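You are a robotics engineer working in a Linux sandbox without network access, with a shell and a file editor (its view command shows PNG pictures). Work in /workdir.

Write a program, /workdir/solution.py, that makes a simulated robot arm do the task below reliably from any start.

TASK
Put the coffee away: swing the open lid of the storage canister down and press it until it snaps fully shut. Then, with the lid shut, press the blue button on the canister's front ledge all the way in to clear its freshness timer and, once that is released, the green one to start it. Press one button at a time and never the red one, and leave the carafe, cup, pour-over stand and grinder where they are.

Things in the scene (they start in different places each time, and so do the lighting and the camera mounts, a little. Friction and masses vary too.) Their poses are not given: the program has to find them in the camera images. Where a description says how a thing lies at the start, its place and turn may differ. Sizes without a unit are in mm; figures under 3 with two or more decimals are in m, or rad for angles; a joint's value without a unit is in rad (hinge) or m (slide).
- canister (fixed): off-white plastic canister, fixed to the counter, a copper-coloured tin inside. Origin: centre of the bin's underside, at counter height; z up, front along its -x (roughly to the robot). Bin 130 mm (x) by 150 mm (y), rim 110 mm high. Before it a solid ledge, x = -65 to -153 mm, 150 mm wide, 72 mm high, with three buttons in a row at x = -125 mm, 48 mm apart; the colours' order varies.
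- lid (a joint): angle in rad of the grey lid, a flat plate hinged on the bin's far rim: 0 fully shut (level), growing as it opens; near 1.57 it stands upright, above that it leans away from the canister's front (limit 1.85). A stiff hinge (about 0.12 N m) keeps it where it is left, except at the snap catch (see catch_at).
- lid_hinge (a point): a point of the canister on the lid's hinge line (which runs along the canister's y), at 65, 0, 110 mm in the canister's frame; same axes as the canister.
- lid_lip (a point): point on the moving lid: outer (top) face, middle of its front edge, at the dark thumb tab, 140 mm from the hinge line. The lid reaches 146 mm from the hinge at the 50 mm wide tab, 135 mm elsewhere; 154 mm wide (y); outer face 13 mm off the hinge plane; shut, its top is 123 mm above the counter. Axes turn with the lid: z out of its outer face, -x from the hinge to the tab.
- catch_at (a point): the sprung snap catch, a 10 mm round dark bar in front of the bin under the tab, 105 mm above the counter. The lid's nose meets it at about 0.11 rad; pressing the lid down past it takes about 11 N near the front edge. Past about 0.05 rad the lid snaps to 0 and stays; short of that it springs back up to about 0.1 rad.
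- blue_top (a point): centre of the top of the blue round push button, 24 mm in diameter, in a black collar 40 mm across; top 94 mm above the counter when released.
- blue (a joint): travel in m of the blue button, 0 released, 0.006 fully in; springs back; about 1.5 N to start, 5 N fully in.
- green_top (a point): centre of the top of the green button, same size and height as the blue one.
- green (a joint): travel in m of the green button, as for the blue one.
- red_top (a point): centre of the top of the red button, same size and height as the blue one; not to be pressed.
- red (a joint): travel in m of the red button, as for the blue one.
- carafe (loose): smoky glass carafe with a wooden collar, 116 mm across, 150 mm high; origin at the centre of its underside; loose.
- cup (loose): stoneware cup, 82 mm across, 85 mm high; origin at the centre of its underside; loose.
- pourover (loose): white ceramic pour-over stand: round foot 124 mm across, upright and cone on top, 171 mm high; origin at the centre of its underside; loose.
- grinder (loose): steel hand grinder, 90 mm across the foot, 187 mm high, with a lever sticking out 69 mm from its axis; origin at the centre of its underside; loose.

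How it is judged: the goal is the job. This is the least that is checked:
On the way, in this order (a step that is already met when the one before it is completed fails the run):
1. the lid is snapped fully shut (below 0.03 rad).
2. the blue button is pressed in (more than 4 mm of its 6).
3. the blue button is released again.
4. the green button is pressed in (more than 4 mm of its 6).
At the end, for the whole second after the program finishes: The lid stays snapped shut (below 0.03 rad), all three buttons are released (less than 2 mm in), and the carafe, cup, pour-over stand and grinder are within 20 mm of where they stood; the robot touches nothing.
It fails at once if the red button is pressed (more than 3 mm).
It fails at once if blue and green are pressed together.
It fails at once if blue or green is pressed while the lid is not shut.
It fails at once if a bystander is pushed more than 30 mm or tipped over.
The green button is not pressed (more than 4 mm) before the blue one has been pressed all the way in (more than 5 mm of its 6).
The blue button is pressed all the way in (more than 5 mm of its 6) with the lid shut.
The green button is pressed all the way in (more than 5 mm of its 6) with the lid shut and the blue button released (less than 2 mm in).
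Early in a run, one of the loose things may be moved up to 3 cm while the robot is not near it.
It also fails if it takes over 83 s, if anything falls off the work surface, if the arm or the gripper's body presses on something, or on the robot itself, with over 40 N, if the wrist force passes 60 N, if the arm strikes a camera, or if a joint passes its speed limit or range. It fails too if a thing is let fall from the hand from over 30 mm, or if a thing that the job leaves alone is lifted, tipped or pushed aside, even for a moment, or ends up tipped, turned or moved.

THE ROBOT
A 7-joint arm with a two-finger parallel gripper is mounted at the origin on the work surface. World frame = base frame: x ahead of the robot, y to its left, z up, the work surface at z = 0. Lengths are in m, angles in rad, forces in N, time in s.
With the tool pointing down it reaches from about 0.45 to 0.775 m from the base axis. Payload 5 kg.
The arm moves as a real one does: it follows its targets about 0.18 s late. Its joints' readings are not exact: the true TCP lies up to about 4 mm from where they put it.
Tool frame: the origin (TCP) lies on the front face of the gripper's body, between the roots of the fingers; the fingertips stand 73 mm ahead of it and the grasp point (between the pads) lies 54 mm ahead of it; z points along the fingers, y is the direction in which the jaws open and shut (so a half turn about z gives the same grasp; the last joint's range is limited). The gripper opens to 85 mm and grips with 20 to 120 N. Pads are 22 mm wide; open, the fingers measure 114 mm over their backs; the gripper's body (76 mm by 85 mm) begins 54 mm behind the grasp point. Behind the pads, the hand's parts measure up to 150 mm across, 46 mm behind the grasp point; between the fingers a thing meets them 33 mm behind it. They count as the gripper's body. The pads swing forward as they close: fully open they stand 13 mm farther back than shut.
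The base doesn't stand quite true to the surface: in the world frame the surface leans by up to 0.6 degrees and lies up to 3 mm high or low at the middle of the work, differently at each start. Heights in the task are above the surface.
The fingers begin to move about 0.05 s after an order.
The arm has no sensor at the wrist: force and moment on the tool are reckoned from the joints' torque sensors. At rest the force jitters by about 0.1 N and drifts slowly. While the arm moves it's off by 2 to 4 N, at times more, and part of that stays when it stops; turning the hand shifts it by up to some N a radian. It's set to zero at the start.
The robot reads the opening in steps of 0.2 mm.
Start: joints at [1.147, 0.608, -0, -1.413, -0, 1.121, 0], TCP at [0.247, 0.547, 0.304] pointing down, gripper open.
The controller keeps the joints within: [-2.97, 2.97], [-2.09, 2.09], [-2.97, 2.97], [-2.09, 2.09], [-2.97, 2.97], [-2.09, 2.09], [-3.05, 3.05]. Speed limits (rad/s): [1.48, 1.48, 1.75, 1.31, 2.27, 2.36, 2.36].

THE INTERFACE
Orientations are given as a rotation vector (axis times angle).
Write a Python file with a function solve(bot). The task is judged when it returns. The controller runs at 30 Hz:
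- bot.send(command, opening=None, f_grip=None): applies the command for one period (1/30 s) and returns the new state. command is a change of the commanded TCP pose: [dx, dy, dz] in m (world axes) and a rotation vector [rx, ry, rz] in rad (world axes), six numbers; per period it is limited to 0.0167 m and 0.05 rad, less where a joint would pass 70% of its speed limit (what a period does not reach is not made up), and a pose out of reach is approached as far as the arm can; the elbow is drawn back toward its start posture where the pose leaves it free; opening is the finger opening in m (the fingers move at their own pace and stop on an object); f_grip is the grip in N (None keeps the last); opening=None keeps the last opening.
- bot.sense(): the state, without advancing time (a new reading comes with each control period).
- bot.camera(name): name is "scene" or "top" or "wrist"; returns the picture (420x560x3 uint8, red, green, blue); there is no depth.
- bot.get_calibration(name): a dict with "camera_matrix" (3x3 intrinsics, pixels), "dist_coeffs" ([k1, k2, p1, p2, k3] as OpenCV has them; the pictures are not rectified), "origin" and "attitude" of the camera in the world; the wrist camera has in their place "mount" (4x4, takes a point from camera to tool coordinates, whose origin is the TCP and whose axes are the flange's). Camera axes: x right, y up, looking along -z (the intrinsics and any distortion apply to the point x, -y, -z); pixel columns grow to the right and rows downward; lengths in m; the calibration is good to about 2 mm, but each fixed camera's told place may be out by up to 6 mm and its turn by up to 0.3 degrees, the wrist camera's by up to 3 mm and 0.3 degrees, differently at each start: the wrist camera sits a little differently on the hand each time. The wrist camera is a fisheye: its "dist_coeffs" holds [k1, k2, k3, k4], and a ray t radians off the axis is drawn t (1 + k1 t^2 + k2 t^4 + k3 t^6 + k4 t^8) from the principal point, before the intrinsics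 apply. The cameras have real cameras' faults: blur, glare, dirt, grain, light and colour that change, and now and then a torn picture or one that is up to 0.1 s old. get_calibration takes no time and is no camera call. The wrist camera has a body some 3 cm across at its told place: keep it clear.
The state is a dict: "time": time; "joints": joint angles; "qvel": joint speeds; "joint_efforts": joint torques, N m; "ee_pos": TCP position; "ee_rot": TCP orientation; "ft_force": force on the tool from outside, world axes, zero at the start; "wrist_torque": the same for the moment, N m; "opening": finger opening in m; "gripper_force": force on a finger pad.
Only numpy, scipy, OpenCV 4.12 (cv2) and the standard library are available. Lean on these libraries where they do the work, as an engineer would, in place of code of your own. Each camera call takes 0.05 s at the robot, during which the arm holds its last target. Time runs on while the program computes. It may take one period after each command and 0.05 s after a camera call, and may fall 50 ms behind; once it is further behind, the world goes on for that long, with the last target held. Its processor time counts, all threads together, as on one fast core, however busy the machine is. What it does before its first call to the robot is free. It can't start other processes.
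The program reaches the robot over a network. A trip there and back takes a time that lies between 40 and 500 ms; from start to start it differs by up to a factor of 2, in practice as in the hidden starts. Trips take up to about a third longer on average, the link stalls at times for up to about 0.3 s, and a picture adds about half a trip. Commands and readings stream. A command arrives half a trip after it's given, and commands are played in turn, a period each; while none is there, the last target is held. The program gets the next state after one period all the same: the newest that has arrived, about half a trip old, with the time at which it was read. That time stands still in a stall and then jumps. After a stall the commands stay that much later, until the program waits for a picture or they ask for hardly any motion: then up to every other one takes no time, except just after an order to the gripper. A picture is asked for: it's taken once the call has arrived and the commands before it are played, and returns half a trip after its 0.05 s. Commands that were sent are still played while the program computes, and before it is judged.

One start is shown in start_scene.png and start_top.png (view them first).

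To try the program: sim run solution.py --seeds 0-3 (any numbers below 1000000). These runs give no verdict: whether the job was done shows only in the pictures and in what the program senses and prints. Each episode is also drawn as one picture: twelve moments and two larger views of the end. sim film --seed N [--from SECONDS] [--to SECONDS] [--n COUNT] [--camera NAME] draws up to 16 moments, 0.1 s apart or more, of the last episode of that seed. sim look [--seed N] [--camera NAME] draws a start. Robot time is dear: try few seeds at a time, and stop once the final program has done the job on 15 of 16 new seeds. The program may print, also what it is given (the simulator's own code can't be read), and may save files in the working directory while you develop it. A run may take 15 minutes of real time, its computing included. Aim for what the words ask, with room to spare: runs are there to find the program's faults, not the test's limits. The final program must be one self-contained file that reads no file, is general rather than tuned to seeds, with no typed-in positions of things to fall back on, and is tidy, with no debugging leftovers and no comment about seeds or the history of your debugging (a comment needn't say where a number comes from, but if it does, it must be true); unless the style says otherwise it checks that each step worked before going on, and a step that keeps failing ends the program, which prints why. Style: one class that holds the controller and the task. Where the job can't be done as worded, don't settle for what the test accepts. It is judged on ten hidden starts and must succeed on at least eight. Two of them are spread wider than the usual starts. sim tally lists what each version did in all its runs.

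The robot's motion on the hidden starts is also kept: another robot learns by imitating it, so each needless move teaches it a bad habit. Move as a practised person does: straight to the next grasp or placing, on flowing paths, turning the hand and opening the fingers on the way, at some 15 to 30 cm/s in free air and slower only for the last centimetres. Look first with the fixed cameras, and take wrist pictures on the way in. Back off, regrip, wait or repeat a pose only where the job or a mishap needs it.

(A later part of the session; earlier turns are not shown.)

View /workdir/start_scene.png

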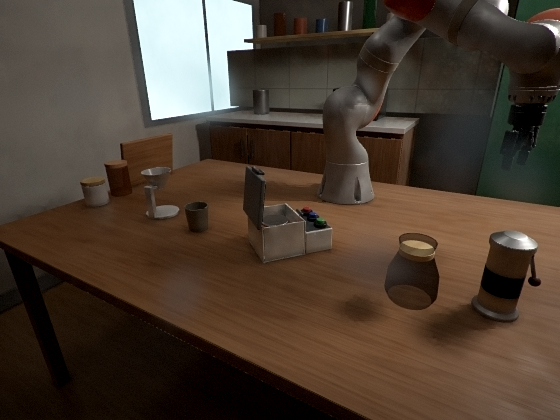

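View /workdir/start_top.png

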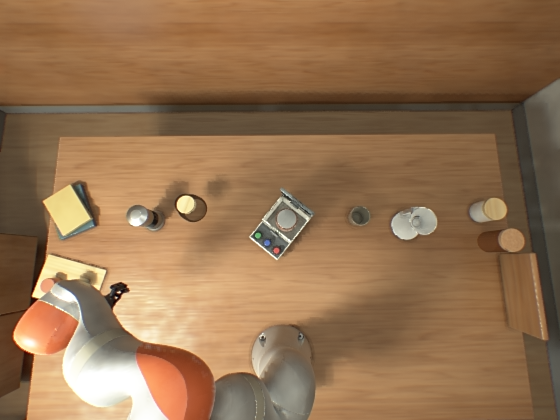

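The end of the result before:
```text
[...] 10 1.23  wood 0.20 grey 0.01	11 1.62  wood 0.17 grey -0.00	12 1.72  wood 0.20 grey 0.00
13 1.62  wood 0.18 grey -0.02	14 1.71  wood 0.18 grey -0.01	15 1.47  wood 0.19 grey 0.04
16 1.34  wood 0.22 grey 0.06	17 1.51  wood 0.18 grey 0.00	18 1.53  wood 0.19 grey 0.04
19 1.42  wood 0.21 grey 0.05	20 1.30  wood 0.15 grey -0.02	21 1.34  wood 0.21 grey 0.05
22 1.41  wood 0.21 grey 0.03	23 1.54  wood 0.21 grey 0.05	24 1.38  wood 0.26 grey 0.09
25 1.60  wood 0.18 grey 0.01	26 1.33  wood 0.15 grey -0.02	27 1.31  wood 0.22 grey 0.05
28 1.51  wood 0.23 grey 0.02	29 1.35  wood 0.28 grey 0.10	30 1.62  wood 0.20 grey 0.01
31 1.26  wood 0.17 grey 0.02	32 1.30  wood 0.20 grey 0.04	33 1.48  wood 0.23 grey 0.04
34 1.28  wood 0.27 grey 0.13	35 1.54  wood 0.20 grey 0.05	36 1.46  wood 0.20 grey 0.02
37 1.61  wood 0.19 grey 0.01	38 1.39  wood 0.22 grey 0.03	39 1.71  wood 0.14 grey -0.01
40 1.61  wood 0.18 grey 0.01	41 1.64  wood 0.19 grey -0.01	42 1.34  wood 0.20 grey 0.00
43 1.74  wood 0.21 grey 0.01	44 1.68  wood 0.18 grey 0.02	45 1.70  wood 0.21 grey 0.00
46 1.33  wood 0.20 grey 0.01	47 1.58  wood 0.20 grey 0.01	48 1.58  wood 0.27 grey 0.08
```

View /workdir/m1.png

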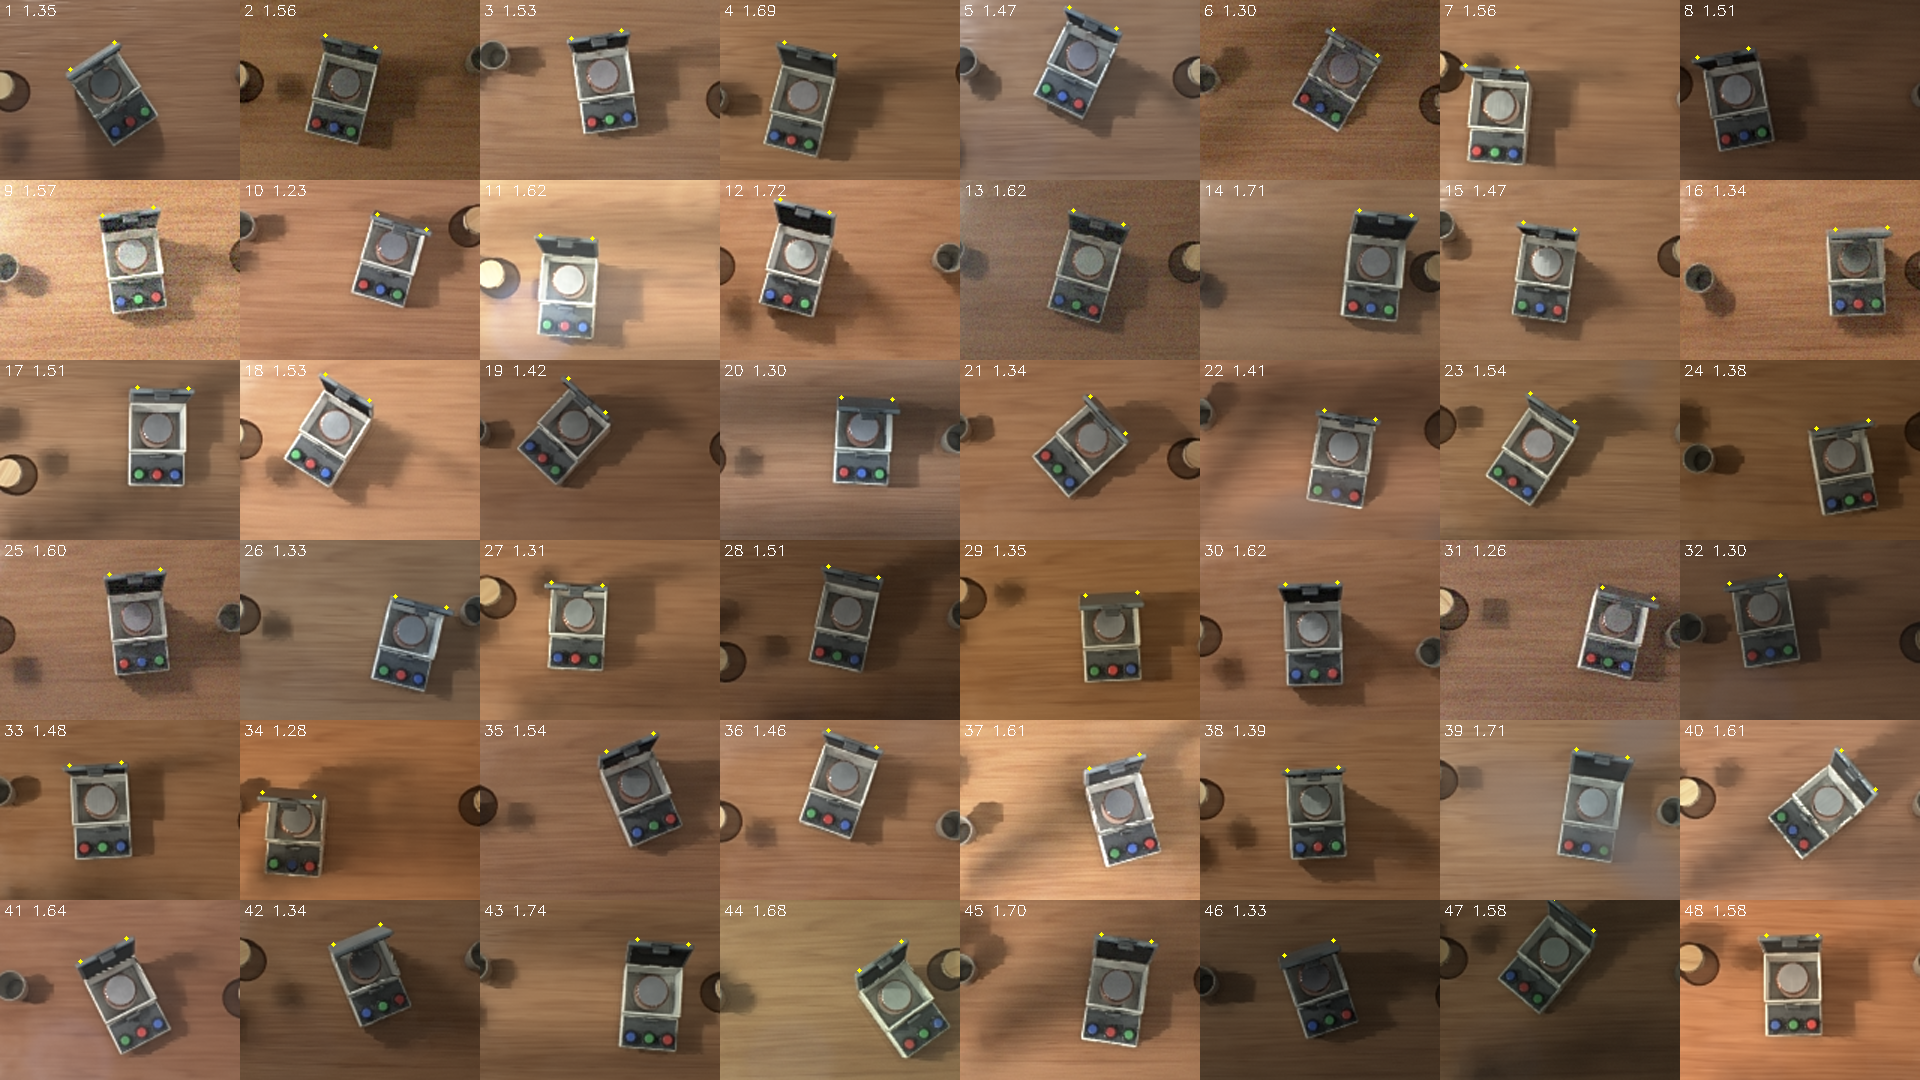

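```bash
cd /workdir; cat > solution.py <<'E'
"""Shut the coffee canister's lid, then press its blue and its green button."""
import itertools
from collections import namedtuple

import cv2
import numpy as np
from scipy.ndimage import convolve1d
from scipy.spatial.transform import Rotation

DT = 1 / 30

# The canister, in its own frame (m).
HINGE_X, HINGE_Z = 0.065, 0.110
LID_FACE, LID_EDGE, LID_TAB, LID_LIMIT = 0.013, 0.135, 0.146, 1.85
BUTTON_X, BUTTON_Z, BUTTON_PITCH, BUTTON_TRAVEL = -0.125, 0.094, 0.048, 0.006
COLOURS = ("red", "green", "blue")

# The hand.
FINGER_LENGTH = 0.073
HALF_PAD = 0.011
WRIST_TO_TIP = 0.30
WRIST_RANGE = (0.45, 0.70)

PUSH_RADIUS = 0.120

View = namedtuple("View", "image matrix distortion rotation origin fisheye")


class TaskError(Exception):
    pass


class CoffeeTask:
    def __init__(self, bot):
        self.bot = bot
        self.state = bot.sense()
        self.position = np.array(self.state["ee_pos"], float)
        self.rotation = Rotation.from_rotvec(self.state["ee_rot"])
        self.origin = np.zeros(3)
        self.yaw = 0.0
        self.button_y = {}

    def to_world(self, points):
        return np.asarray(points) @ Rotation.from_euler("z", self.yaw).as_matrix().T + self.origin

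    def to_canister(self, points):
        return (np.asarray(points) - self.origin) @ Rotation.from_euler("z", self.yaw).as_matrix()

    @staticmethod
    def lid_point(angle, radius, y=0.0):
        c, s = np.cos(angle), np.sin(angle)
        return np.stack(np.broadcast_arrays(HINGE_X - radius * c + LID_FACE * s, y,
                                            HINGE_Z + radius * s + LID_FACE * c), axis=-1)

    def look(self, name):
        image = self.bot.camera(name)
        self.state = self.bot.sense()
        cal = self.bot.get_calibration(name)
        if name == "wrist":
            hand = Rotation.from_rotvec(self.state["ee_rot"]).as_matrix()
            mount = np.asarray(cal["mount"])
            rotation, origin = hand @ mount[:3, :3], self.state["ee_pos"] + hand @ mount[:3, 3]
        else:
            rotation, origin = Rotation.from_rotvec(cal["attitude"]).as_matrix(), cal["origin"]
        return View(image, np.asarray(cal["camera_matrix"], float), np.asarray(cal["dist_coeffs"], float),
                    rotation * [1, -1, -1], np.asarray(origin), name == "wrist")

    @staticmethod
    def sample(view, points):
        local = ((points - view.origin) @ view.rotation).reshape(-1, 1, 3)
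        if view.fisheye:
            pixels = cv2.fisheye.distortPoints(local[..., :2] / local[..., 2:], view.matrix, view.distortion)
        else:
            pixels = cv2.projectPoints(local, np.zeros(3), np.zeros(3), view.matrix, view.distortion)[0]
        pixels = pixels.reshape(*points.shape[:2], 2).astype(np.float32)
        return cv2.remap(view.image, pixels, None, cv2.INTER_LINEAR,
                         borderMode=cv2.BORDER_REPLICATE).astype(np.float32)

    def find_buttons(self, view, centre, half_size, step):
        corner = np.subtract(centre, half_size)
        cells = np.moveaxis(np.indices((2 * np.array(half_size) / step).astype(int)), 0, -1)
        flat = self.sample(view, np.insert(corner + cells * step, 2, self.origin[2] + BUTTON_Z, axis=2))
        n = round(0.020 / step)
        radius = np.hypot(*np.mgrid[-n:n + 1, -n:n + 1]) * step
        disc, collar = (cv2.filter2D(flat, -1, mask / mask.sum())
                        for mask in (radius <= 0.012, (radius >= 0.015) & (radius <= 0.020)))
        contrast = (disc - collar) / (disc.mean(axis=2, keepdims=True) + 20)
        candidates = []
        for k in range(3):
            score = contrast[..., k] - np.maximum(contrast[..., k - 1], contrast[..., k - 2])
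            peaks = np.argwhere((score == cv2.dilate(score, np.ones((n, n)))) & (score > 0.06))
            peaks = sorted(peaks, key=lambda p: -score[tuple(p)])[:4]
            found = []
            for i, j in peaks:
                near = np.s_[max(i - n // 2, 0):i + n // 2 + 1, max(j - n // 2, 0):j + n // 2 + 1]
                weight = np.maximum(score[near] - 0.6 * score[i, j], 0)
                cell = np.average(cells[near].reshape(-1, 2), axis=0, weights=weight.ravel())
                found.append(corner + cell * step)
            candidates.append(found)
        for row in itertools.product(*candidates):
            row = np.array(row)
            order = np.argsort(row[:, 1])
            dx, dy = row[order[2]] - row[order[0]]
            yaw = np.arctan2(-dx, dy)
            offsets = (np.argsort(order) - 1) * BUTTON_PITCH
            expected = row.mean(axis=0) + np.outer(offsets, [-np.sin(yaw), np.cos(yaw)])
            if np.abs(row - expected).max() < 0.006:
                return row.mean(axis=0), yaw, dict(zip(COLOURS, offsets))
        return None

    def set_pose(self, centre, yaw):
        self.yaw = yaw
        self.origin[:2] = centre - BUTTON_X * np.array([np.cos(yaw), np.sin(yaw)])

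    def lid_angle_bound(self, view):
        angles = np.arange(0.9, 2.15, 0.01)
        across = np.r_[-0.062:-0.030:0.003, 0.032:0.064:0.003]
        colour = self.sample(view, self.to_world(self.lid_point(angles[:, None], LID_EDGE, across))).mean(axis=1)
        warmth = (colour[:, 0] - colour[:, 2]) / (colour.sum(axis=1) + 10)
        wood, grey = np.median(warmth[-15:]), np.percentile(warmth, 10)
        if wood - grey < 0.06:
            return LID_LIMIT
        return min(angles[warmth < (wood + grey) / 2][-1], LID_LIMIT)

    def hand_rotation(self, lean):
        return Rotation.from_euler("ZYX", [self.yaw, -lean, np.pi])

    def lean_for(self, tip):
        leans = np.array(sorted(np.arange(-0.2, 0.6, 0.005), key=abs))
        wrist = self.to_world(tip - WRIST_TO_TIP * np.outer(np.sin(leans), [1, 0, 0]))
        reach = np.hypot(wrist[:, 0], wrist[:, 1])
        return leans[np.argmin(np.abs(reach - np.clip(reach, *WRIST_RANGE)))]

    def tip(self, measured=False):
        if measured:
            position, rotation = self.state["ee_pos"], Rotation.from_rotvec(self.state["ee_rot"])
        else:
            position, rotation = self.position, self.rotation
        return self.to_canister(position + rotation.apply([0, 0, FINGER_LENGTH]))

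    def command(self, tip, rotation):
        position = self.to_world(tip) - rotation.apply([0, 0, FINGER_LENGTH])
        turn = (rotation * self.rotation.inv()).as_rotvec()
        self.state = self.bot.send(np.r_[position - self.position, turn], opening=0.0)
        self.position, self.rotation = position, rotation

    def plan(self, waypoints, blend):
        """waypoints: (tip, lean, speed)"""
        turn, pitch, _ = self.rotation.as_euler("ZYX")
        poses = np.array([[*self.tip(), turn, pitch]] + [[*tip, yaw, -lean] for tip, yaw, lean, _ in waypoints])
        change = np.diff(poses, axis=0)
        spans = np.maximum(np.linalg.norm(change[:, :3], axis=1) / [w[3] for w in waypoints],
                           np.linalg.norm(change[:, 3:], axis=1) / 1.1)
        times = np.r_[0, np.cumsum(spans)]
        window = np.hanning(2 * round(blend / DT / 2) + 3)[1:-1]
        pad = len(window) // 2 * DT
        clock = np.arange(-pad + DT, times[-1] + pad + DT, DT)
        path = np.column_stack([np.interp(clock, times, column) for column in poses.T])
        return convolve1d(path, window / window.sum(), axis=0, mode="nearest")

    def follow(self, waypoints, blend):
        for pose in self.plan(waypoints, blend):
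            self.command(pose[:3], Rotation.from_euler("ZYX", [*pose[3:], np.pi]))

    def run(self):
        view = self.look("top")
        centre, yaw, self.button_y = self.find_buttons(view, (0.5, 0.0), (0.27, 0.45), 0.003)
        self.set_pose(centre, yaw)
        angle = self.lid_angle_bound(view)
        print(self.origin, self.yaw, self.button_y, angle)
        a0 = angle + 0.2
        behind = self.lid_point(a0, PUSH_RADIUS) + [HALF_PAD, 0, 0]
        lean = self.lean_for(behind + [0.02, 0, 0])
        behind[0] += (LID_TAB - PUSH_RADIUS) * max(np.tan(lean + angle - np.pi / 2), 0)
        top = HINGE_Z + LID_TAB + 0.03
        over = np.array([behind[0], 0, top])
        start = self.tip()
        y0 = self.rotation.as_euler("ZYX")[0]
        mid = (start + over) / 2; mid[2] = top
        w = [(mid, (y0 + yaw) / 2, lean / 2, 0.28), (over, yaw, lean, 0.28), (behind, yaw, lean, 0.18)]
        for a in np.linspace(angle, 0.2, 14):
            w.append((self.lid_point(a, PUSH_RADIUS) + [HALF_PAD, 0, 0], yaw, lean * np.clip((a - 0.4) / (angle - 0.4), 0, 1), 0.16))
        self.follow(w, 0.35)
        self.explore(22, 0.11)
        b = np.array([BUTTON_X, self.button_y["blue"], 0.165])
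        lean = self.lean_for(b)
        self.follow([(self.tip() + [0, 0, 0.025], yaw, 0, 0.15), (b, yaw, lean, 0.18)], 0.3)
        view = self.look("wrist")
        view = self.look("wrist")
        r = self.find_buttons(view, centre, (0.1, 0.1), 0.001)
        print(centre, yaw, r)
        self.set_pose(*r[:2])
        self.follow([(b * [1, 1, 0] + [0, 0, 0.105], self.yaw, lean, 0.15)], 0.3)
        self.explore(15, 0.075)
        self.follow([(b, self.yaw, lean, 0.15)], 0.3)

    def explore(self, limit, floor):
        for _ in range(15):
            self.command(self.tip(), self.rotation)
        f0 = self.state["ft_force"][2]
        while self.state["ft_force"][2] - f0 < limit and self.tip()[2] > floor:
            self.command(self.tip() - [0, 0, 0.006 * DT], self.rotation)
        for _ in range(20):
            self.command(self.tip(), self.rotation)


def solve(bot):
    CoffeeTask(bot).run()
E
cat > wrap.txt <<'E'

import pickle as _p, os as _o
class _B:
    def __init__(s,b): s.b=b; s.L=[]; s.I=[]; s.t=None
    def __getattr__(s,n): return getattr(s.b,n)
    def send(s,c,**k):
        st=s.b.send(c,**k); s.L.append((np.array(c),st,s.t.origin.copy(),s.t.yaw)); return st
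    def camera(s,n):
        im=s.b.camera(n); s.I.append((n,im,s.b.sense(),s.b.get_calibration(n),len(s.L),s.t.origin.copy(),s.t.yaw,dict(s.t.button_y))); return im
def solve(bot):
    b=_B(bot); s0=bot.sense(); b.t=CoffeeTask(b)
    try: b.t.run()
    finally:
        f='d/r%.5f_%.5f.pkl'%tuple(bot.get_calibration('top')['origin'][:2]); print(f)
        _p.dump((s0,b.L,b.I),open(f,'wb'))
E
cat > plot.py <<'E'
import pickle,sys,numpy as np,cv2
from scipy.spatial.transform import Rotation as R
def load(f):
    s0,L,I=pickle.load(open(f,'rb'))
    p=np.array(s0['ee_pos']);r=R.from_rotvec(s0['ee_rot']);rows=[]
    for c,s,o,y in L:
        p=p+c[:3];r=R.from_rotvec(c[3:])*r;Z=R.from_euler('z',-y)
        rows.append([s['time'],*Z.apply(p+r.apply([0,0,.073])-o)*1e3,*Z.apply(s['ee_pos']+R.from_rotvec(s['ee_rot']).apply([0,0,.073])-o)*1e3,*Z.apply(s['ft_force']),s['opening']*1e3,np.max(np.abs(s['qvel'])/[1.48,1.48,1.75,1.31,2.27,2.36,2.36])])
    return np.array(rows),L,I
if __name__=='__main__':
    A,L,I=load(sys.argv[1]);k=int(sys.argv[2])
    a,b=(int(sys.argv[3]),int(sys.argv[4])) if len(sys.argv)>3 else (0,len(A))
    for i in range(a,min(b,len(A)),k): print(i,'%.2f | %.1f %.1f %.1f | %.1f %.1f %.1f | %.1f %.1f %.1f | %.0f %.2f'%tuple(A[i]))
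    print([(x[0],x[2]['time'],x[4]) for x in I])
    cv2.imwrite('m1.png',np.hstack([x[1][...,::-1] for x in I]))
E
cat solution.py wrap.txt > dev.py; sim run dev.py --seeds 3
```

```text
seed 3: stopped at 17.47 s: the force at the wrist passed 60 N (17.47 s, 0.23 s of it while the program computed)
  peaks (forces smoothed over 0.04 s; joint_speed as a share of its limit): {'wrist_N': 60.89, 'joint_speed': 0.47}
  printed:
    [0.59295638 0.01954857 0.        ] 0.17231960377168776 {'red': np.float64(0.048), 'green': np.float64(0.0), 'blue': np.float64(-0.048)} 1.5300000000000007
    [ 0.46980767 -0.00188494] 0.17231960377168776 (array([0.47204809, 0.00180064]), np.float64(0.1539443262583467), {'red': np.float64(0.048), 'green': np.float64(0.0), 'blue': np.float64(-0.048)})
seed 3 drawn, picture: /workdir/pics/film_2_3.png
1 run
```

View /workdir/pics/film_2_3.png

```bash
cd /workdir; ls d; sim film --seed 3 --from 11 --to 17.4 --n 12 --camera wrist
```

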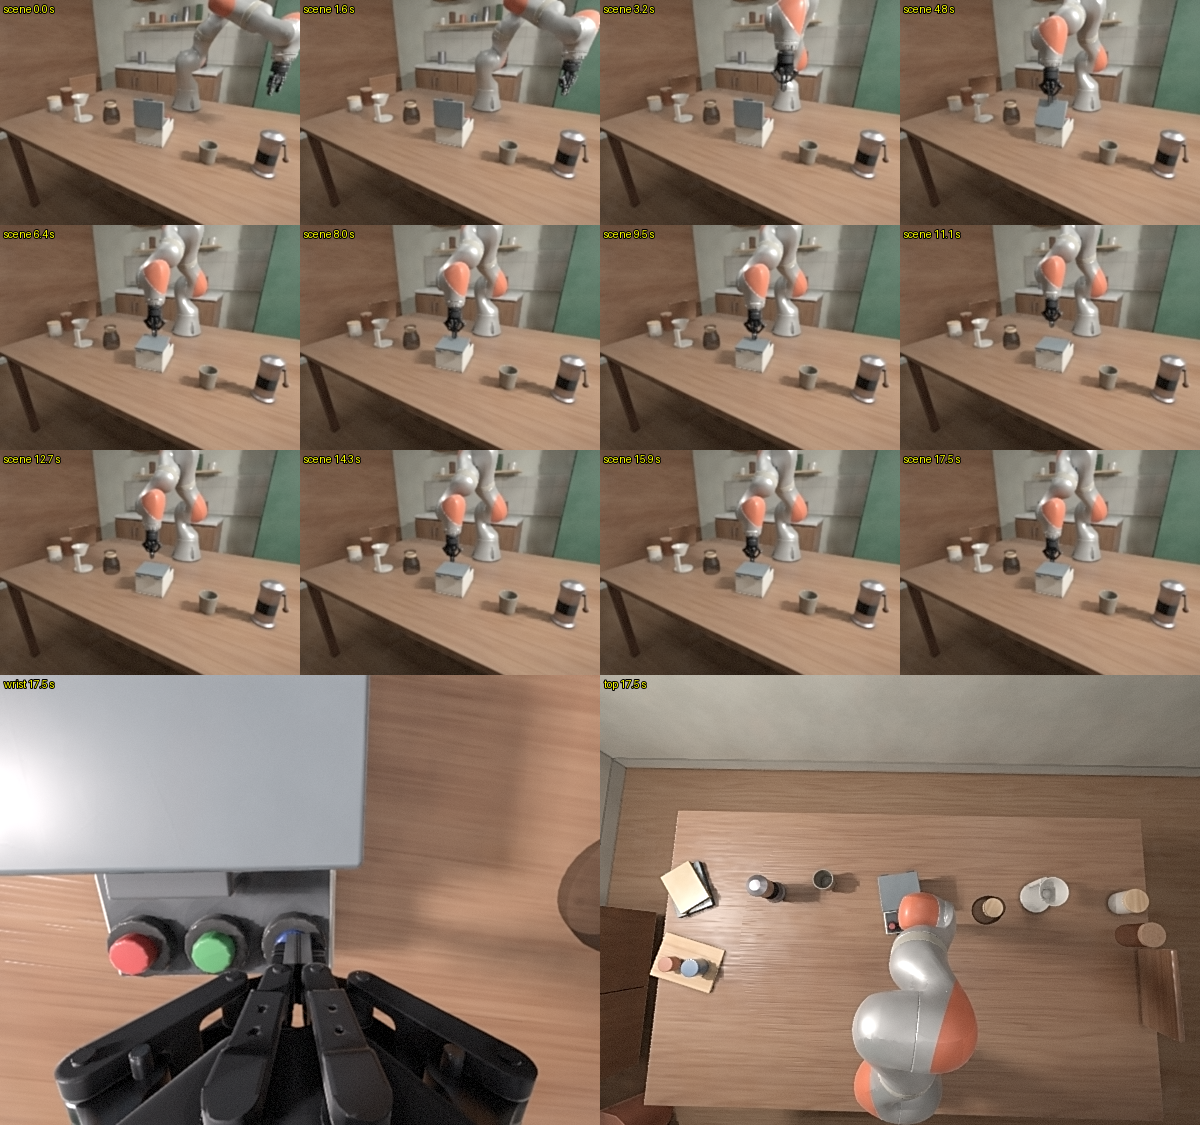

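```text
p0.pkl
picture: /workdir/pics/part_0_3.png
```

```bash
cd /workdir; cat > wrap.txt <<'E'

import pickle as _p
class _B:
    def __init__(s,b):
        s.b=b; s.n=0; s.t=None
        f='d/r%.5f.pkl'%b.get_calibration('top')['origin'][0]; print(f); s.f=open(f,'wb'); s.w(b.sense())
    def w(s,x): _p.dump(x,s.f); s.f.flush()
    def __getattr__(s,n): return getattr(s.b,n)
    def send(s,c,**k):
        st=s.b.send(c,**k); s.n+=1; s.w((np.array(c),st,s.t.origin.copy(),s.t.yaw)); return st
    def camera(s,n):
        im=s.b.camera(n); s.w((n,im,s.b.sense(),s.b.get_calibration(n),s.n,s.t.origin.copy(),s.t.yaw,dict(s.t.button_y))); return im
def solve(bot):
    b=_B(bot); b.t=CoffeeTask(b); b.t.run()
E
python3 - <<'E'
s=open('plot.py').read()
s=s.replace("    s0,L,I=pickle.load(open(f,'rb'))\n","""    h=open(f,'rb');X=[]
    try:
        while 1:X.append(pickle.load(h))
    except EOFError: pass
    s0=X[0];L=[x for x in X[1:] if len(x)==4];I=[x for x in X[1:] if len(x)>4]
""")
open('plot.py','w').write(s)
E
sed -i 's/0.006 \* DT/0.003 * DT/; s/self.explore(15, 0.075)/self.explore(9, 0.075)/; s/self.explore(22, 0.11)/self.explore(19, 0.11)/' solution.py
cat solution.py wrap.txt > dev.py; sim run dev.py --seeds 3; python3 plot.py d/r*.pkl 4
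```

View /workdir/m1.png

```text
seed 3: ran (26.42 s, 0.26 s of it while the program computed)
  peaks (forces smoothed over 0.04 s; joint_speed as a share of its limit): {'wrist_N': 59.93, 'joint_speed': 0.47}
  printed:
    d/r0.39630.pkl
    [0.59295638 0.01954857 0.        ] 0.17231960377168776 {'red': np.float64(0.048), 'green': np.float64(0.0), 'blue': np.float64(-0.048)} 1.5300000000000007
    [ 0.46980767 -0.00188494] 0.17231960377168776 (array([0.47205861, 0.00177003]), np.float64(0.15398013232592858), {'red': np.float64(0.048), 'green': np.float64(0.0), 'blue': np.float64(-0.048)})
seed 3 drawn, picture: /workdir/pics/film_3_3.png
1 run
0 0.72 | -250.6 578.8 230.9 | -250.7 578.9 230.9 | -0.0 -0.0 -0.1 | 85 0.00
4 0.86 | -246.4 572.0 232.2 | -250.7 578.9 230.9 | 0.0 -0.0 -0.0 | 85 0.00
8 0.96 | -231.2 547.5 236.9 | -250.7 578.9 230.9 | -0.0 -0.0 -0.0 | 85 0.00
12 1.10 | -211.8 516.3 242.8 | -250.7 578.9 230.9 | -0.0 -0.0 0.1 | 85 0.00
16 1.24 | -192.4 485.0 248.8 | -250.5 578.6 231.0 | -0.5 0.6 0.1 | 72 0.01
20 1.34 | -172.9 453.7 254.8 | -248.7 575.5 231.5 | -1.4 2.0 -0.8 | 58 0.07
24 1.46 | -153.5 422.3 260.7 | -240.7 562.9 233.9 | -1.8 1.4 -1.8 | 40 0.18
28 1.66 | -134.1 391.0 266.7 | -216.1 524.2 241.4 | -1.2 1.7 -2.0 | 8 0.23
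32 1.78 | -114.6 359.7 272.6 | -198.4 495.9 246.8 | -0.8 -0.0 -1.7 | 0 0.24
36 1.93 | -95.2 328.4 278.6 | -177.9 463.0 253.1 | -0.4 -0.6 -1.4 | 0 0.25
40 2.04 | -75.7 297.0 283.8 | -161.7 436.9 258.1 | -0.7 -0.1 -2.3 | 0 0.25
44 2.18 | -56.1 265.5 285.9 | -141.4 404.2 264.3 | -1.2 0.0 -1.7 | 0 0.27
48 2.31 | -36.5 233.7 286.0 | -123.3 375.0 269.8 | -1.3 -0.4 -1.6 | 0 0.27
52 2.42 | -16.8 202.0 286.0 | -107.5 349.6 274.6 | -0.3 -0.5 -1.7 | 0 0.28
56 2.59 | 2.9 170.3 286.0 | -82.0 308.5 281.8 | -0.8 0.7 -1.6 | 0 0.29
60 2.72 | 22.6 138.6 286.0 | -63.7 279.0 284.7 | -0.5 -0.1 -1.7 | 0 0.29
64 2.85 | 42.3 106.9 286.0 | -44.1 247.4 285.7 | 0.2 -0.2 -0.3 | 0 0.29
68 2.96 | 62.0 75.1 286.0 | -28.1 221.7 285.9 | 0.2 0.0 -2.1 | 0 0.29
72 3.08 | 81.7 43.4 286.0 | -9.6 192.0 286.0 | -0.8 0.1 -1.8 | 0 0.29
76 3.24 | 99.7 14.4 284.0 | 13.8 154.3 286.1 | -1.3 -0.8 -1.2 | 0 0.30
80 3.38 | 108.0 1.0 270.1 | 34.7 120.6 286.1 | -1.4 -0.3 -2.1 | 0 0.36
84 3.50 | 108.4 0.0 247.1 | 52.0 92.8 286.2 | -0.0 -1.6 -1.4 | 0 0.40
88 3.63 | 102.2 -0.0 231.2 | 71.7 61.1 286.2 | -1.5 -1.3 -2.8 | 0 0.46
92 3.77 | 84.4 0.0 229.7 | 90.0 31.1 285.4 | -0.5 -1.1 -0.6 | 0 0.36
96 3.90 | 63.2 0.0 229.4 | 101.3 12.5 279.5 | 0.1 -2.1 0.5 | 0 0.17
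100 3.99 | 42.4 0.0 225.2 | 105.8 4.9 269.3 | 0.9 -1.8 0.7 | 0 0.12
104 4.12 | 22.7 0.0 217.5 | 107.1 1.1 249.5 | 0.3 -2.2 -0.4 | 0 0.18
108 4.30 | 4.6 0.0 206.5 | 96.3 0.1 233.1 | 1.4 -1.4 -1.5 | 0 0.38
112 4.42 | -11.3 -0.0 192.4 | 81.4 -0.1 230.8 | 1.5 -1.4 0.8 | 0 0.42
116 4.59 | -24.4 0.0 175.8 | 55.2 -0.1 227.6 | 1.6 -2.1 1.5 | 0 0.41
120 4.70 | -34.2 0.0 158.0 | 38.7 -0.1 223.2 | 0.6 -0.8 1.1 | 0 0.39
124 4.83 | -38.6 0.0 147.8 | 19.5 -0.1 214.7 | 0.8 0.5 2.0 | 0 0.37
128 4.97 | -39.0 0.0 146.6 | 0.9 -0.1 202.1 | -0.8 -0.6 0.1 | 0 0.32
132 5.11 | -39.0 -0.0 146.6 | -14.1 -0.1 187.4 | 0.8 -1.9 1.3 | 0 0.28
136 5.22 | -39.0 -0.0 146.6 | -24.3 -0.1 173.7 | -0.1 -0.8 -0.5 | 0 0.24
140 5.36 | -39.0 -0.0 146.6 | -33.7 -0.0 157.3 | 0.5 -1.4 -1.5 | 0 0.15
144 5.47 | -39.0 -0.0 146.5 | -37.2 -0.0 150.4 | 0.9 -1.8 -0.7 | 0 0.06
148 5.66 | -39.0 -0.0 146.1 | -38.8 -0.0 147.1 | 1.7 -1.8 -0.5 | 0 0.02
152 5.78 | -39.0 -0.0 145.7 | -38.9 -0.0 146.7 | 2.0 -1.9 -0.1 | 0 0.02
156 5.92 | -39.0 -0.0 145.3 | -39.0 -0.0 146.6 | 2.0 -1.9 -0.2 | 0 0.02
160 6.03 | -39.0 -0.0 144.9 | -39.0 -0.0 146.6 | 2.0 -1.8 -0.1 | 0 0.02
164 6.17 | -39.0 -0.0 144.5 | -39.0 -0.0 146.4 | 1.8 -1.6 0.2 | 0 0.02
168 6.32 | -39.0 -0.0 144.1 | -39.0 -0.0 145.9 | 1.4 -1.7 0.5 | 0 0.02
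172 6.44 | -39.0 -0.0 143.7 | -39.0 -0.0 145.6 | 1.2 -1.6 0.6 | 0 0.02
176 6.58 | -39.0 -0.0 143.3 | -39.0 -0.0 145.2 | 1.1 -1.3 0.8 | 0 0.02
180 6.72 | -39.0 -0.0 142.9 | -39.0 -0.0 144.8 | 1.0 -1.2 1.1 | 0 0.02
184 6.86 | -39.0 -0.0 142.5 | -39.0 -0.0 144.3 | 0.7 -1.1 1.0 | 0 0.02
188 6.99 | -39.0 -0.0 142.1 | -39.0 -0.0 143.9 | 0.6 -1.3 1.0 | 0 0.01
192 7.09 | -39.0 -0.0 141.7 | -39.0 -0.0 143.6 | 0.5 -1.5 1.2 | 0 0.01
196 7.25 | -39.0 -0.0 141.3 | -39.0 -0.0 143.2 | 0.6 -1.6 1.1 | 0 0.01
200 7.32 | -39.0 -0.0 140.9 | -39.0 -0.0 143.0 | 0.3 -1.5 0.9 | 0 0.01
204 7.48 | -39.0 -0.0 140.5 | -39.0 0.0 142.5 | -0.0 -1.7 0.7 | 0 0.01
208 7.62 | -39.0 -0.0 140.1 | -39.0 -0.0 142.0 | 0.2 -1.8 0.8 | 0 0.01
212 7.76 | -39.0 -0.0 139.7 | -39.0 -0.0 141.6 | 0.2 -1.6 0.9 | 0 0.01
216 7.88 | -39.0 -0.0 139.3 | -39.0 -0.0 141.3 | 0.3 -1.7 0.9 | 0 0.01
220 8.04 | -39.0 -0.0 138.9 | -39.0 -0.0 140.8 | 0.3 -1.6 1.0 | 0 0.01
224 8.08 | -39.0 -0.0 138.5 | -39.0 -0.0 140.7 | 0.2 -1.7 0.8 | 0 0.01
228 8.30 | -39.0 -0.0 138.1 | -39.0 -0.0 140.0 | 0.1 -1.8 0.6 | 0 0.01
232 8.42 | -39.0 -0.0 137.7 | -39.0 -0.0 139.7 | 0.1 -2.0 0.5 | 0 0.01
236 8.57 | -39.0 -0.0 137.3 | -39.0 -0.0 139.2 | 0.1 -1.8 0.1 | 0 0.01
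240 8.72 | -39.0 -0.0 136.9 | -39.0 -0.0 138.8 | -0.1 -1.5 0.3 | 0 0.01
244 8.85 | -39.0 -0.0 136.5 | -39.0 -0.0 138.4 | 0.0 -1.4 0.2 | 0 0.01
248 8.90 | -39.0 -0.0 136.1 | -39.0 -0.0 138.2 | -0.1 -1.3 0.2 | 0 0.01
252 9.12 | -39.0 -0.0 135.7 | -39.0 -0.0 137.5 | 0.0 -1.2 0.2 | 0 0.01
256 9.22 | -39.0 -0.0 135.3 | -39.0 -0.0 137.3 | -0.3 -1.2 0.3 | 0 0.01
260 9.37 | -39.0 -0.0 134.9 | -39.0 -0.0 136.8 | -0.5 -1.1 0.1 | 0 0.01
264 9.50 | -39.0 -0.0 134.5 | -39.0 0.0 136.4 | -0.4 -1.2 0.3 | 0 0.01
268 9.62 | -39.0 -0.0 134.1 | -39.1 -0.0 136.0 | -0.3 -1.1 0.3 | 0 0.01
272 9.78 | -39.0 -0.0 133.7 | -39.1 -0.0 135.6 | -0.3 -1.1 0.3 | 0 0.01
276 9.93 | -39.0 -0.0 133.3 | -39.0 -0.0 135.1 | -0.4 -1.2 0.5 | 0 0.00
280 10.05 | -39.0 -0.0 132.9 | -39.0 -0.0 134.8 | -0.4 -1.0 0.5 | 0 0.01
284 10.16 | -39.0 -0.0 132.5 | -39.1 -0.0 134.4 | -0.2 -1.0 0.6 | 0 0.01
288 10.28 | -39.0 -0.0 132.1 | -39.0 -0.0 134.1 | -0.5 -1.3 0.6 | 0 0.00
292 10.44 | -39.0 -0.0 131.7 | -39.1 -0.0 133.6 | -0.8 -1.1 0.3 | 0 0.00
296 10.52 | -39.0 -0.0 131.3 | -39.0 -0.0 133.4 | -0.9 -1.1 0.5 | 0 0.00
300 10.66 | -39.0 -0.0 130.9 | -39.0 -0.0 132.9 | -0.7 -1.0 0.3 | 0 0.00
304 10.82 | -39.0 -0.0 130.5 | -39.1 0.0 132.4 | -0.8 -1.1 0.3 | 0 0.00
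308 10.94 | -39.0 -0.0 130.1 | -39.1 0.0 132.1 | -0.8 -1.0 0.7 | 0 0.00
312 11.07 | -39.0 -0.0 129.7 | -39.1 -0.0 131.7 | -1.9 -0.9 4.8 | -0 0.00
316 11.23 | -39.0 -0.0 129.3 | -39.0 -0.0 131.4 | -3.8 -0.9 11.5 | -0 0.00
320 11.35 | -39.0 -0.0 128.9 | -39.0 -0.0 131.2 | -4.7 -0.6 14.7 | -0 0.00
324 11.51 | -39.0 -0.0 128.7 | -39.0 -0.0 130.9 | -7.2 -0.3 23.2 | -0 0.00
328 11.62 | -39.0 -0.0 128.7 | -39.0 -0.0 130.7 | -9.2 0.1 29.7 | -0 0.00
332 11.77 | -39.0 -0.0 128.7 | -39.0 -0.0 130.4 | -12.2 0.3 40.3 | -0 0.00
336 11.88 | -39.0 -0.0 128.7 | -39.1 -0.0 130.0 | -10.7 -0.3 24.9 | -0 0.01
340 11.97 | -39.0 -0.0 128.7 | -39.2 -0.0 129.5 | -10.2 -0.2 27.2 | -0 0.00
344 12.08 | -39.0 -0.0 129.2 | -39.2 -0.0 129.4 | -10.9 -0.0 29.3 | -0 0.00
348 12.29 | -39.1 -0.1 139.1 | -39.2 -0.0 129.4 | -11.0 0.0 29.8 | -0 0.00
352 12.37 | -45.9 -3.9 153.0 | -39.2 -0.1 129.4 | -11.1 -0.0 29.9 | -0 0.00
356 12.50 | -65.0 -14.5 157.1 | -39.2 -0.0 129.4 | -11.1 -0.0 30.0 | -0 0.00
360 12.72 | -85.9 -26.2 159.8 | -39.2 -0.0 130.7 | -0.5 -1.1 -3.0 | -0 0.03
364 12.85 | -106.6 -37.7 162.6 | -39.3 -0.2 138.3 | -0.4 -0.6 -1.9 | 0 0.06
368 12.99 | -122.2 -46.4 164.6 | -43.0 -2.2 147.5 | 1.5 0.2 -2.8 | 0 0.14
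372 13.12 | -125.0 -48.0 165.0 | -56.2 -9.7 154.3 | 0.7 -1.3 -0.9 | 0 0.26
376 14.53 | -126.8 -51.1 161.4 | -126.9 -51.3 165.0 | 1.1 -0.4 -1.3 | 0 0.00
380 14.65 | -126.3 -50.2 145.0 | -126.9 -51.3 165.0 | 1.0 -0.4 -1.2 | 0 0.00
384 14.77 | -125.6 -49.1 125.1 | -126.9 -51.3 165.0 | 0.9 -0.5 -1.3 | 0 0.00
388 14.93 | -125.1 -48.2 108.7 | -126.9 -51.2 164.8 | 0.8 -0.5 -0.8 | 0 0.01
392 14.93 | -125.0 -48.0 105.0 | -126.9 -51.2 164.8 | 0.8 -0.5 -0.8 | 0 0.01
396 15.18 | -125.0 -48.0 105.0 | -126.2 -50.4 148.4 | 0.4 -1.8 0.7 | 0 0.15
400 15.30 | -125.0 -48.0 105.0 | -126.0 -49.7 136.4 | -0.2 -1.2 -1.2 | 0 0.08
404 15.43 | -125.0 -48.0 105.0 | -125.8 -49.4 130.7 | 0.1 -2.6 1.1 | 0 0.06
408 15.59 | -125.0 -48.0 105.0 | -125.3 -48.7 117.0 | -0.3 -1.6 -0.8 | 0 0.12
412 15.73 | -125.0 -48.0 104.6 | -125.2 -48.1 108.1 | 1.8 -1.8 -0.5 | 0 0.04
416 15.86 | -125.0 -48.0 104.2 | -125.1 -48.1 105.8 | 1.6 -2.0 0.1 | 0 0.01
420 16.00 | -125.0 -48.0 103.8 | -125.0 -48.0 105.2 | 1.5 -2.3 0.6 | 0 0.00
424 16.08 | -125.0 -48.0 103.4 | -125.0 -48.0 105.0 | 1.4 -2.2 0.3 | 0 0.00
428 16.18 | -125.0 -48.0 103.0 | -125.0 -48.0 104.9 | 1.4 -2.4 0.6 | 0 0.00
432 16.40 | -125.0 -48.0 102.6 | -125.0 -48.0 104.2 | 1.1 -2.4 0.8 | 0 0.00
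436 16.54 | -125.0 -48.0 102.2 | -125.0 -48.0 103.8 | 0.8 -2.2 0.7 | 0 0.00
440 16.66 | -125.0 -48.0 101.8 | -125.0 -48.0 103.5 | 0.7 -2.1 0.5 | 0 0.00
444 16.82 | -125.0 -48.0 101.4 | -125.0 -48.0 103.0 | 0.3 -2.2 0.3 | 0 0.00
448 16.94 | -125.0 -48.0 101.0 | -125.0 -48.0 102.6 | 0.2 -1.8 0.4 | 0 0.00
452 17.07 | -125.0 -48.0 100.6 | -125.0 -48.0 102.4 | 0.4 -1.9 0.5 | 0 0.00
456 17.22 | -125.0 -48.0 100.2 | -125.0 -48.0 102.0 | 0.6 -1.6 0.7 | 0 0.00
460 17.35 | -125.0 -48.0 99.8 | -125.0 -48.0 101.6 | 0.6 -1.5 0.8 | 0 0.00
464 17.43 | -125.0 -48.0 99.4 | -125.0 -48.0 101.4 | 0.2 -1.4 0.8 | 0 0.00
468 17.58 | -125.0 -48.0 99.0 | -125.0 -48.0 100.9 | 0.5 -1.4 0.6 | 0 0.00
472 17.71 | -125.0 -48.0 98.6 | -125.0 -48.0 100.6 | 0.5 -1.3 0.7 | 0 0.00
476 17.84 | -125.0 -48.0 98.2 | -125.0 -48.0 100.2 | 0.8 -1.2 0.7 | 0 0.00
480 17.97 | -125.0 -48.0 97.8 | -125.0 -48.0 99.8 | 0.7 -1.2 0.8 | 0 0.00
484 18.10 | -125.0 -48.0 97.4 | -125.0 -48.0 99.4 | 0.6 -1.2 0.7 | 0 0.00
488 18.23 | -125.0 -48.0 97.0 | -125.0 -48.0 99.0 | 0.9 -1.7 0.9 | 0 0.00
492 18.40 | -125.0 -48.0 96.6 | -125.0 -48.0 98.5 | 1.1 -2.0 0.9 | 0 0.00
496 18.55 | -125.0 -48.0 96.2 | -125.0 -48.0 98.0 | 1.3 -2.2 0.6 | 0 0.00
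500 18.63 | -125.0 -48.0 95.8 | -125.0 -48.0 97.8 | 1.3 -2.1 0.6 | 0 0.00
504 18.75 | -125.0 -48.0 95.4 | -125.0 -48.0 97.4 | 1.2 -1.9 0.5 | 0 0.00
508 18.89 | -125.0 -48.0 95.0 | -125.0 -48.0 97.0 | 1.2 -1.7 0.5 | 0 0.00
512 19.07 | -125.0 -48.0 94.6 | -125.0 -48.0 96.5 | 1.2 -1.8 0.4 | 0 0.00
516 19.19 | -125.0 -48.0 94.2 | -125.0 -48.0 96.1 | 0.9 -1.8 0.4 | 0 0.00
520 19.32 | -125.0 -48.0 93.8 | -125.0 -48.0 95.7 | 0.9 -1.9 0.7 | 0 0.00
524 19.48 | -125.0 -48.0 93.4 | -125.0 -48.0 95.3 | 0.8 -2.0 0.7 | 0 0.00
528 19.56 | -125.0 -48.0 93.0 | -125.0 -48.0 95.0 | 0.8 -2.1 0.7 | 0 0.00
532 19.70 | -125.0 -48.0 92.6 | -125.0 -48.0 94.6 | 0.9 -2.0 0.9 | 0 0.00
536 19.84 | -125.0 -48.0 92.2 | -125.0 -48.0 94.2 | 0.9 -1.9 0.9 | 0 0.00
540 19.98 | -125.0 -48.0 91.8 | -125.0 -48.0 93.7 | 1.0 -1.5 1.1 | 0 0.00
544 20.13 | -125.0 -48.0 91.4 | -125.0 -48.0 93.3 | 0.8 -1.6 0.8 | 0 0.00
548 20.27 | -125.0 -48.0 91.0 | -125.0 -48.0 92.9 | 0.4 -1.7 0.9 | 0 0.00
552 20.34 | -125.0 -48.0 90.6 | -125.0 -48.0 92.7 | 0.2 -1.6 0.9 | 0 0.00
556 20.48 | -125.0 -48.0 90.2 | -125.0 -48.0 92.2 | 0.3 -1.4 0.4 | 0 0.00
560 20.65 | -125.0 -48.0 89.8 | -125.0 -48.0 91.7 | 0.4 -1.5 0.5 | 0 0.00
564 20.81 | -125.0 -48.0 89.4 | -125.0 -48.0 91.3 | 0.3 -1.5 0.6 | 0 0.00
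568 20.94 | -125.0 -48.0 89.0 | -125.0 -48.0 90.9 | 0.5 -1.4 0.4 | 0 0.00
572 21.07 | -125.0 -48.0 88.6 | -125.0 -48.0 90.5 | 0.2 -1.4 1.8 | 0 0.00
576 21.19 | -125.0 -48.0 88.2 | -125.0 -48.0 90.1 | 0.1 -1.2 2.0 | 0 0.01
580 21.35 | -125.0 -48.0 87.8 | -125.0 -48.0 89.7 | -0.0 -1.5 2.5 | 0 0.00
584 21.48 | -125.0 -48.0 87.4 | -125.0 -48.0 89.3 | 0.1 -1.6 2.5 | 0 0.00
588 21.52 | -125.0 -48.0 87.0 | -125.0 -48.0 89.2 | 0.3 -1.5 2.7 | 0 0.00
592 21.64 | -125.0 -48.0 86.6 | -125.0 -48.0 88.8 | -0.1 -1.7 2.8 | 0 0.00
596 21.84 | -125.0 -48.0 86.2 | -125.0 -48.0 88.2 | 0.1 -1.4 3.6 | 0 0.00
600 22.02 | -125.0 -48.0 85.8 | -125.0 -48.0 87.7 | 0.1 -1.3 3.6 | 0 0.01
604 22.12 | -125.0 -48.0 85.4 | -125.0 -48.0 87.4 | 0.0 -1.4 3.6 | 0 0.00
608 22.28 | -125.0 -48.0 85.0 | -124.9 -48.0 86.9 | 0.1 -1.2 4.1 | 0 0.00
612 22.39 | -125.0 -48.0 84.6 | -124.9 -48.0 86.6 | -0.0 -1.2 4.5 | 0 0.00
616 22.53 | -125.0 -48.0 84.2 | -124.9 -48.0 86.2 | -0.1 -1.3 4.6 | 0 0.00
620 22.66 | -125.0 -48.0 83.8 | -124.9 -48.0 85.8 | -0.2 -1.2 4.8 | 0 0.00
624 22.81 | -125.0 -48.0 83.4 | -124.9 -48.0 85.4 | -0.1 -0.9 5.1 | 0 0.00
628 22.94 | -125.0 -48.0 83.0 | -124.9 -48.0 85.0 | 0.1 -0.9 5.5 | 0 0.00
632 23.07 | -125.0 -48.0 82.6 | -124.9 -48.0 84.6 | 0.4 -0.9 5.5 | 0 0.00
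636 23.21 | -125.0 -48.0 82.3 | -124.9 -48.0 84.2 | -1.2 -0.4 13.7 | 0 0.00
640 23.34 | -125.0 -48.0 82.3 | -124.9 -48.0 84.0 | -3.5 0.0 24.3 | 0 0.00
644 23.45 | -125.0 -48.0 82.3 | -124.8 -48.0 83.9 | -5.5 0.5 32.8 | 0 0.00
648 23.56 | -125.0 -48.0 82.3 | -124.8 -48.0 83.7 | -7.5 1.0 41.6 | 0 0.00
652 23.74 | -125.0 -48.0 82.3 | -124.7 -48.1 83.4 | -10.5 1.8 55.1 | 0 0.00
656 23.84 | -125.0 -48.0 82.4 | -124.7 -48.1 83.4 | -11.4 2.0 58.0 | 0 0.00
660 24.00 | -125.0 -48.0 88.9 | -124.7 -48.1 83.3 | -11.6 2.0 59.1 | 0 0.00
664 24.13 | -125.0 -48.0 107.3 | -124.7 -48.1 83.3 | -11.7 2.1 59.1 | 0 0.00
668 24.21 | -125.0 -48.0 127.3 | -124.7 -48.1 83.3 | -11.7 2.1 59.3 | 0 0.00
672 24.31 | -125.0 -48.0 147.3 | -124.7 -48.1 83.3 | -11.7 2.0 59.1 | 0 0.00
676 24.53 | -125.0 -48.0 162.3 | -125.0 -48.0 85.1 | 0.4 -1.3 2.5 | 0 0.05
680 24.68 | -125.0 -48.0 165.0 | -125.0 -48.0 96.9 | 0.2 -1.0 -2.8 | 0 0.15
[('top', 0.425, 0), ('wrist', 13.7917, 373), ('wrist', 14.4167, 373)]
```

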